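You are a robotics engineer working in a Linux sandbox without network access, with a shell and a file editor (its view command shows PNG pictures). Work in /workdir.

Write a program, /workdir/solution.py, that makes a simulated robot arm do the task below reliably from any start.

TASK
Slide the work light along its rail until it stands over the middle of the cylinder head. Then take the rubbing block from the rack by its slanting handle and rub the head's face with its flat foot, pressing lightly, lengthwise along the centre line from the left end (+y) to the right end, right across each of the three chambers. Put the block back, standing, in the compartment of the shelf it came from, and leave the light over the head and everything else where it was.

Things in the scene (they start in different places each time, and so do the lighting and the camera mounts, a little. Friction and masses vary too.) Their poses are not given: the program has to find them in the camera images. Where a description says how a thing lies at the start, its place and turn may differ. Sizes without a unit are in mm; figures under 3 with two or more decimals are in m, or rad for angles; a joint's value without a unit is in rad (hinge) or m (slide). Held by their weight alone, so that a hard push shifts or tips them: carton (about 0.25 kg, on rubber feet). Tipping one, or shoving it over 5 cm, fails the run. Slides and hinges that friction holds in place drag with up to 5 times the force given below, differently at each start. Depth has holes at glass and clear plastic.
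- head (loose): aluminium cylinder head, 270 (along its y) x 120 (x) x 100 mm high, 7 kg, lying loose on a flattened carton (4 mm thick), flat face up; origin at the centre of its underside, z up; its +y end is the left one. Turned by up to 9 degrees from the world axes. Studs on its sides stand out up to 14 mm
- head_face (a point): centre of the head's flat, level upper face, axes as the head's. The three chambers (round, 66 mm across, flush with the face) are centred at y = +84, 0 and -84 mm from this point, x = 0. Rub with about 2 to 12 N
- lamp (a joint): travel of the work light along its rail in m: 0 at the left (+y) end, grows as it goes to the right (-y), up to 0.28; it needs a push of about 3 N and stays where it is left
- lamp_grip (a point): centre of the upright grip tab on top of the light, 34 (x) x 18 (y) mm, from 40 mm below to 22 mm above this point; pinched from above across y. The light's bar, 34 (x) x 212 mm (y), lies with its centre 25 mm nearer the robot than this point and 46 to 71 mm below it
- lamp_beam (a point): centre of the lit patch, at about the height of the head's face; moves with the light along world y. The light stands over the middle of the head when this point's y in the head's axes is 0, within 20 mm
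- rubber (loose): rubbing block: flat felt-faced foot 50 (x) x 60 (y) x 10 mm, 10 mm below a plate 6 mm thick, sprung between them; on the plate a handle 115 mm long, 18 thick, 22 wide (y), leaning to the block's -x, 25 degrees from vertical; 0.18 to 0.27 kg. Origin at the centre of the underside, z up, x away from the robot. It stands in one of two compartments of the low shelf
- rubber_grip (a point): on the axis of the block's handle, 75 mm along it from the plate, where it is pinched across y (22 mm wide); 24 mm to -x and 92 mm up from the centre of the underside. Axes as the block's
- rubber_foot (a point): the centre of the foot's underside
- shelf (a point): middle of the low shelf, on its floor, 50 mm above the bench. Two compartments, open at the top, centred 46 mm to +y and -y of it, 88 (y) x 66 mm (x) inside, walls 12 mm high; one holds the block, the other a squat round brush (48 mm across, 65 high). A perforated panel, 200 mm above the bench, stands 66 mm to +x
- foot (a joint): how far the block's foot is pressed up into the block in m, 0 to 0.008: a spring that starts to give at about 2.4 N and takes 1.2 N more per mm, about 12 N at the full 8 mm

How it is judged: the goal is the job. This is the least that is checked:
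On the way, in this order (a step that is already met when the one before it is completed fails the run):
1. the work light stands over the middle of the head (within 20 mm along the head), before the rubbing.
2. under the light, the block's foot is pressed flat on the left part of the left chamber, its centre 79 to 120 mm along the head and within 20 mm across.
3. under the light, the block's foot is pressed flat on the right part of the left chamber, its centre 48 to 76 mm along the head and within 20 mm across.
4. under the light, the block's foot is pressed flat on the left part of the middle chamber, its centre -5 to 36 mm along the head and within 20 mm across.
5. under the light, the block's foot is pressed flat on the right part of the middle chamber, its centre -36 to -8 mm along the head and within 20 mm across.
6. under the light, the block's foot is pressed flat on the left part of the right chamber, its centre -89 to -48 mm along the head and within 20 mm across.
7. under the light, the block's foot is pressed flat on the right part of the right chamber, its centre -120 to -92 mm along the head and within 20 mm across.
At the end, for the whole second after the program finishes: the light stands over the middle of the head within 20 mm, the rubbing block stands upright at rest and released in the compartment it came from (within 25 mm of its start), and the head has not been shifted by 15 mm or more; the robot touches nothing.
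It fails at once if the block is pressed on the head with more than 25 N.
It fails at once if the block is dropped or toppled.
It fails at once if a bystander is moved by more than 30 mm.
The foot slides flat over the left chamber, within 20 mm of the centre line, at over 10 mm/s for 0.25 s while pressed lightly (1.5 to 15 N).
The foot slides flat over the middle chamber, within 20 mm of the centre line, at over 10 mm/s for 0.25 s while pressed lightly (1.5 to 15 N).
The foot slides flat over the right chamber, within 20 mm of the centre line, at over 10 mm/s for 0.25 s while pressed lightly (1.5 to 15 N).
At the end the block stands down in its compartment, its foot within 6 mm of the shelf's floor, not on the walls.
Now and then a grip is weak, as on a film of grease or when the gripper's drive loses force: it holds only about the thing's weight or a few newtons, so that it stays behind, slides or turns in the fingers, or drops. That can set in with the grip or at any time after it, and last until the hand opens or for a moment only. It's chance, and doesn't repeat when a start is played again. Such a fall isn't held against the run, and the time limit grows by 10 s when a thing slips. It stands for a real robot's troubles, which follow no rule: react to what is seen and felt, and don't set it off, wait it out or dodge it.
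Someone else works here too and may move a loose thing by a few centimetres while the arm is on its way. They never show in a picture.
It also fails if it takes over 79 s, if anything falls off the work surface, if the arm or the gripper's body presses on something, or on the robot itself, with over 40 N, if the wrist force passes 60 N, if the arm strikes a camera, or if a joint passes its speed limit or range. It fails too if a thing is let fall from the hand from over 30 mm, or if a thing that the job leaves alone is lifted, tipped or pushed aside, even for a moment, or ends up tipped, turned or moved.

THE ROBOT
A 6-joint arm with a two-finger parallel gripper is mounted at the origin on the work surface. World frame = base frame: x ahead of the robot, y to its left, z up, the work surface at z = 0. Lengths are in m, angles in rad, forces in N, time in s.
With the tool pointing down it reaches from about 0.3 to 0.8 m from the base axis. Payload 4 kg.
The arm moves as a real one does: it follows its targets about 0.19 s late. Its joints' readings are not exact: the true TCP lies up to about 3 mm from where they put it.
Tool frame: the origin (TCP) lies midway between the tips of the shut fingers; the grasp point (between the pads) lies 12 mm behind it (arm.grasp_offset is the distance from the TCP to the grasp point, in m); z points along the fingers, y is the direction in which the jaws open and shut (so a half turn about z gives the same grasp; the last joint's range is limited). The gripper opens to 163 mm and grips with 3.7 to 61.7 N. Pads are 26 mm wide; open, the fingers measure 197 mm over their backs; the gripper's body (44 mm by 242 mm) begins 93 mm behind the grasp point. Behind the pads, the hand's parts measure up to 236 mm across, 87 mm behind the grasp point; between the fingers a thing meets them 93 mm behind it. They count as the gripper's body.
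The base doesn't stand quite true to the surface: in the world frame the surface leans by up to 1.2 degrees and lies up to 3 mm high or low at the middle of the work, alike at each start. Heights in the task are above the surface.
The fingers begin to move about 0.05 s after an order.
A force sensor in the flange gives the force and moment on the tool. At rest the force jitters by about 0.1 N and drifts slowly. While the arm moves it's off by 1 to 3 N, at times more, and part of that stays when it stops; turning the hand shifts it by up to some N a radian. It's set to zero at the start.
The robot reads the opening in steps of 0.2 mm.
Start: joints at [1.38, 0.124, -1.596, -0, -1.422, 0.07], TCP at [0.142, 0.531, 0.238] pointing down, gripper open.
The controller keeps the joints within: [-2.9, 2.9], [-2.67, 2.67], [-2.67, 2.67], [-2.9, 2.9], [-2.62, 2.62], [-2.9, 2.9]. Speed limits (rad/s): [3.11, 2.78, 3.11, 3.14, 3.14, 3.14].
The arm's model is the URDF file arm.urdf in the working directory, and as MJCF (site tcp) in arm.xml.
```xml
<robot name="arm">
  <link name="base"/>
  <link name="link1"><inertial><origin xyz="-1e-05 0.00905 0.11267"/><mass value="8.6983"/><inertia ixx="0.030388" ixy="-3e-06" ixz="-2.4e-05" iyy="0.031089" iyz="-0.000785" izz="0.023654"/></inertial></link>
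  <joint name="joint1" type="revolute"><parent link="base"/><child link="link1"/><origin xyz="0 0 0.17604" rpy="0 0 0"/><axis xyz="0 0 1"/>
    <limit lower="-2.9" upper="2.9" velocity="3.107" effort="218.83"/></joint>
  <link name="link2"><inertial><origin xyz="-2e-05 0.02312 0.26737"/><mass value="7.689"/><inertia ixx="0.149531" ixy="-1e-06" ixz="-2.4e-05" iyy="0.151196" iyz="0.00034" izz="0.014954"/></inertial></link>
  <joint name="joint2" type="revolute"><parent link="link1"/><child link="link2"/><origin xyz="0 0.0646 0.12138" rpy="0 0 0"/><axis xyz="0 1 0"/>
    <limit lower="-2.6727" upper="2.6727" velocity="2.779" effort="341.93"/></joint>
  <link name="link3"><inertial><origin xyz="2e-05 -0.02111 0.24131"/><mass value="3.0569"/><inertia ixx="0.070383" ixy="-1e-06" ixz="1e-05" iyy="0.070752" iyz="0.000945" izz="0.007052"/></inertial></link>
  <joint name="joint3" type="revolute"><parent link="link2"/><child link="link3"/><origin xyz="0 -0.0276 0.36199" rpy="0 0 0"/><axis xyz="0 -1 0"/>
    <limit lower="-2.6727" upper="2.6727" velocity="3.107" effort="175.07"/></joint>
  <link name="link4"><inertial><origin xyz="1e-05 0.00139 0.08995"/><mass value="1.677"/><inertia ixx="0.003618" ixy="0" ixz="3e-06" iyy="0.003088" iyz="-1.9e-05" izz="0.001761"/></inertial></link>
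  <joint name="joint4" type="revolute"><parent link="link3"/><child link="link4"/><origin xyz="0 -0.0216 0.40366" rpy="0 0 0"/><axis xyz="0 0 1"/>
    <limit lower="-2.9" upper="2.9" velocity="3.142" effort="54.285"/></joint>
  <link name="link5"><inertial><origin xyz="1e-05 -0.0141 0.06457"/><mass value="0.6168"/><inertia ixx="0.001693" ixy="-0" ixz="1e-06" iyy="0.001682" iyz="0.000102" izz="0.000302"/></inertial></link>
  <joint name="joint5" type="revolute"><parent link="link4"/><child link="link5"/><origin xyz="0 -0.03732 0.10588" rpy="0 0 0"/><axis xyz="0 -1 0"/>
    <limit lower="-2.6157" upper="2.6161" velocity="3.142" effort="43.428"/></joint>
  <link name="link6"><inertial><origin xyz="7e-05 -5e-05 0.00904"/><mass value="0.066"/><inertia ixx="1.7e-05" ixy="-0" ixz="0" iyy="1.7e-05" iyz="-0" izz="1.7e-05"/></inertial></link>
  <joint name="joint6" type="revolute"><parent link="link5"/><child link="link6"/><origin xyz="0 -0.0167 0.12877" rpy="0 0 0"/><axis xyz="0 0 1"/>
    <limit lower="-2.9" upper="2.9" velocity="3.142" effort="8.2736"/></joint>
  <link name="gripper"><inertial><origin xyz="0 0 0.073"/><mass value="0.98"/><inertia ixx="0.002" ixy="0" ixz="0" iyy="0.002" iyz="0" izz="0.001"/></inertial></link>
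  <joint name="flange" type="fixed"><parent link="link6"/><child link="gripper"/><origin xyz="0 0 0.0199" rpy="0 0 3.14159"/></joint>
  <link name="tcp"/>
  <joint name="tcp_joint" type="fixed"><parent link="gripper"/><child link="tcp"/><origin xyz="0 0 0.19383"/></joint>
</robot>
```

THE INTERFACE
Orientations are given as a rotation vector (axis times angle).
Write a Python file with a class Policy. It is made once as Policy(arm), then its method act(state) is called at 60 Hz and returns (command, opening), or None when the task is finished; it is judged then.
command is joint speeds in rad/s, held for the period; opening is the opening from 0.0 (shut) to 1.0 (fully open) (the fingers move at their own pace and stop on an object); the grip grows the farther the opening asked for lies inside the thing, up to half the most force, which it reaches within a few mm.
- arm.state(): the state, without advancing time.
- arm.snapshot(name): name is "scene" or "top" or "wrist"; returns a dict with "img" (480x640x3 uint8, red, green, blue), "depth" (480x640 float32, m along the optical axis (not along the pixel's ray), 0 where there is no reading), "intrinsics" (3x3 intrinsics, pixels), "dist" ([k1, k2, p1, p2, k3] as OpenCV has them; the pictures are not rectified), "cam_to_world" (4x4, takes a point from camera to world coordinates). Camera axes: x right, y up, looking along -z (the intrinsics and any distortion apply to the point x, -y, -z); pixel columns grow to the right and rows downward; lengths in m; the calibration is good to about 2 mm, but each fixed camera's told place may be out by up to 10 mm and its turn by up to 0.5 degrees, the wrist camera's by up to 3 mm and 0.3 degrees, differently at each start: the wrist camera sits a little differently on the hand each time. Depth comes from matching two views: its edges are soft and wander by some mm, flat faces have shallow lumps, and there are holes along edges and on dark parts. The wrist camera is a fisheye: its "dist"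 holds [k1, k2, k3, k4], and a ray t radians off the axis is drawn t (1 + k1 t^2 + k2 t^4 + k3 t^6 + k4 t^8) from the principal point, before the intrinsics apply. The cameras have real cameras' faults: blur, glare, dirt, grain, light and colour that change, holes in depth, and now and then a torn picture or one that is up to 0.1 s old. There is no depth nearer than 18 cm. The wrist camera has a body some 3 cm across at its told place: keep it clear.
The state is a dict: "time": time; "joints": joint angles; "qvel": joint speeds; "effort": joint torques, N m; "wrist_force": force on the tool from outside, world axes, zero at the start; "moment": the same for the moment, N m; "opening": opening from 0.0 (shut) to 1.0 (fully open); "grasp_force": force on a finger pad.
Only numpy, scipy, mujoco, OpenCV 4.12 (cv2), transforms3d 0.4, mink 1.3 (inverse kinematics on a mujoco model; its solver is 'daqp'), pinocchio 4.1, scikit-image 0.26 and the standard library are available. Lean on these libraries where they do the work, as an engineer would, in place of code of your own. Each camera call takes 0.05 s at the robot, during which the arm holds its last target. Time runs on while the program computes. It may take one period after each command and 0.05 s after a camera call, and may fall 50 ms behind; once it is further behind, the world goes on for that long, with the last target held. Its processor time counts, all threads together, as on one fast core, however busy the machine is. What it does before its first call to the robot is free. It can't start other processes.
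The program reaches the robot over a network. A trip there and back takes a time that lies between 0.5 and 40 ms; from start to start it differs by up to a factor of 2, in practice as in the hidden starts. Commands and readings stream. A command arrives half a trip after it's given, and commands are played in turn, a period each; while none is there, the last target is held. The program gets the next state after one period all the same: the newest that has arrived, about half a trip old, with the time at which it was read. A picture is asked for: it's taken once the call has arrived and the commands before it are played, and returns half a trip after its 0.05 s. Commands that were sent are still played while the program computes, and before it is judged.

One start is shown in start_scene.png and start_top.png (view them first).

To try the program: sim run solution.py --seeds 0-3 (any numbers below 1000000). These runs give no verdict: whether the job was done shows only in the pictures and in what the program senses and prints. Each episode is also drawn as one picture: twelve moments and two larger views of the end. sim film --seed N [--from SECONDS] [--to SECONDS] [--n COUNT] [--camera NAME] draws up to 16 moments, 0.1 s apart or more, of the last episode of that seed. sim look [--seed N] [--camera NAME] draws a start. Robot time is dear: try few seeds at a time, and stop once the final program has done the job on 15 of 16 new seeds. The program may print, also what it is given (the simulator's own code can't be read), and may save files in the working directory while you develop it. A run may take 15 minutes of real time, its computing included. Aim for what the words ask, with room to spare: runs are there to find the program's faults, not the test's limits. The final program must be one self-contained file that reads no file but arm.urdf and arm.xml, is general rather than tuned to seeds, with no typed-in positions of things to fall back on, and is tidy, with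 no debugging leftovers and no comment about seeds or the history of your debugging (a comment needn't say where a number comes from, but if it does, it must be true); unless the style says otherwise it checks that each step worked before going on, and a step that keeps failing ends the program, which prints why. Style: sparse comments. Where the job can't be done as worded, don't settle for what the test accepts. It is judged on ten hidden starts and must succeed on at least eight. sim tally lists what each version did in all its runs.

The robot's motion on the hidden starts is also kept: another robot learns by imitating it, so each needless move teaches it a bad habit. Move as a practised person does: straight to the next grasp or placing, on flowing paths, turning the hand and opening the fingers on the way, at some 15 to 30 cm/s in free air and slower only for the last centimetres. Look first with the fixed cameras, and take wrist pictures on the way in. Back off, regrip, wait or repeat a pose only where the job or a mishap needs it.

View /workdir/start_scene.png

View /workdir/start_top.png

```bash
cd /workdir; ls -la; cat arm.xml; sim --help; nproc
```

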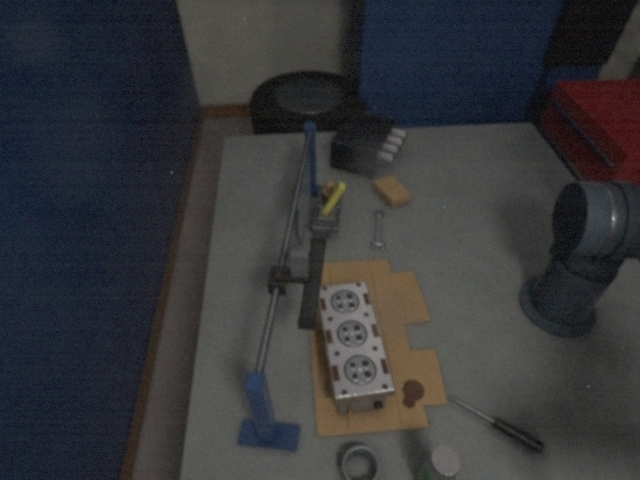

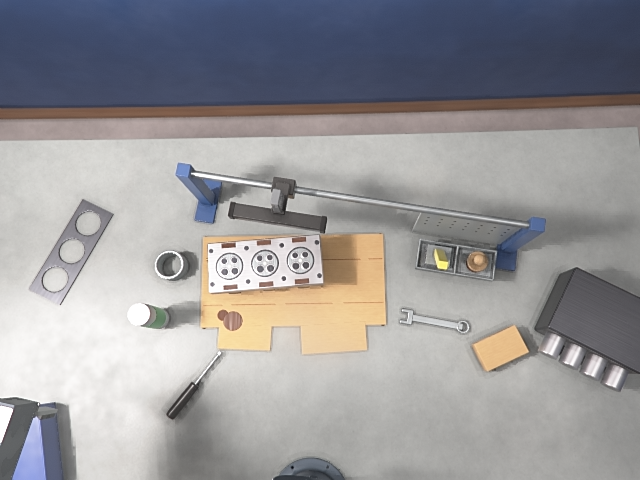

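```text
total 776
drwxr-xr-x  3 agent agent   4096 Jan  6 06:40 .
drwxr-xr-x 23 root  root    4096 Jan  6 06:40 ..
-rw-r--r--  1 agent agent   3061 Jan  1  1970 arm.urdf
-rw-r--r--  1 agent agent   2092 Jan  1  1970 arm.xml
drwxr-xr-x  2 agent agent   4096 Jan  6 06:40 pics
-rw-r--r--  1 agent agent 436622 Jan  1  1970 start_scene.png
-rw-r--r--  1 agent agent 333632 Jan  1  1970 start_top.png
<mujoco model="arm">
  <compiler angle="radian" eulerseq="XYZ"/>
  <worldbody>
    <body name="link1" pos="0 0 0.17604" euler="0 0 0">
      <joint name="joint1" axis="0 0 1" range="-2.9 2.9" armature="6.97"/>
      <inertial pos="-1e-05 0.00905 0.11267" mass="8.6983" fullinertia="0.030388 0.031089 0.023654 -3e-06 -2.4e-05 -0.000785"/>
      <body name="link2" pos="0 0.0646 0.12138" euler="0 0 0">
        <joint name="joint2" axis="0 1 0" range="-2.6727 2.6727" armature="19"/>
        <inertial pos="-2e-05 0.02312 0.26737" mass="7.689" fullinertia="0.149531 0.151196 0.014954 -1e-06 -2.4e-05 0.00034"/>
        <body name="link3" pos="0 -0.0276 0.36199" euler="0 0 0">
          <joint name="joint3" axis="0 -1 0" range="-2.6727 2.6727" armature="6.48"/>
          <inertial pos="2e-05 -0.02111 0.24131" mass="3.0569" fullinertia="0.070383 0.070752 0.007052 -1e-06 1e-05 0.000945"/>
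          <body name="link4" pos="0 -0.0216 0.40366" euler="0 0 0">
            <joint name="joint4" axis="0 0 1" range="-2.9 2.9" armature="0.36"/>
            <inertial pos="1e-05 0.00139 0.08995" mass="1.677" fullinertia="0.003618 0.003088 0.001761 0 3e-06 -1.9e-05"/>
            <body name="link5" pos="0 -0.03732 0.10588" euler="0 0 0">
              <joint name="joint5" axis="0 -1 0" range="-2.6157 2.6161" armature="0.337"/>
              <inertial pos="1e-05 -0.0141 0.06457" mass="0.6168" fullinertia="0.001693 0.001682 0.000302 -0 1e-06 0.000102"/>
              <body name="link6" pos="0 -0.0167 0.12877" euler="0 0 0">
                <joint name="joint6" axis="0 0 1" range="-2.9 2.9" armature="0.021"/>
                <inertial pos="7e-05 -5e-05 0.00904" mass="0.066" fullinertia="1.7e-05 1.7e-05 1.7e-05 -0 0 -0"/>
                <body name="gripper" pos="0 0 0.0199" euler="0 0 3.14159">
                  <inertial pos="0 0 0.073" mass="0.98" diaginertia="0.002 0.002 0.001"/>
                  <site name="tcp" pos="0 0 0.19383"/>
                </body>
              </body>
            </body>
          </body>
        </body>
      </body>
    </body>
  </worldbody>
</mujoco>usage: sim [-h] {run,look,film,tally} ...

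positional arguments:
  {run,look,film,tally}

options:
  -h, --help            show this help message and exit
4
```

```bash
cd /workdir; for c in run look film tally; do sim $c --help; done; ls pics; python -V; python -c "import matplotlib; print(matplotlib.__version__)"; sim tally
```

```text
usage: sim run [-h] [--seeds SEEDS] [--film] program

positional arguments:
  program

options:
  -h, --help     show this help message and exit
  --seeds SEEDS
  --film
usage: sim look [-h] [--seed SEED] [--camera CAMERA]

options:
  -h, --help       show this help message and exit
  --seed SEED
  --camera CAMERA
usage: sim film [-h] [--seed SEED] [--from START] [--to STOP] [--n N]
                [--camera CAMERA]

options:
  -h, --help       show this help message and exit
  --seed SEED
  --from START
  --to STOP
  --n N
  --camera CAMERA
usage: sim tally [-h] [program]

positional arguments:
  program

options:
  -h, --help  show this help message and exit
Python 3.13.15
no runs yet
Traceback (most recent call last):
  File "<string>", line 1, in <module>
    import matplotlib; print(matplotlib.__version__)
    ^^^^^^^^^^^^^^^^^
ModuleNotFoundError: No module named 'matplotlib'
```

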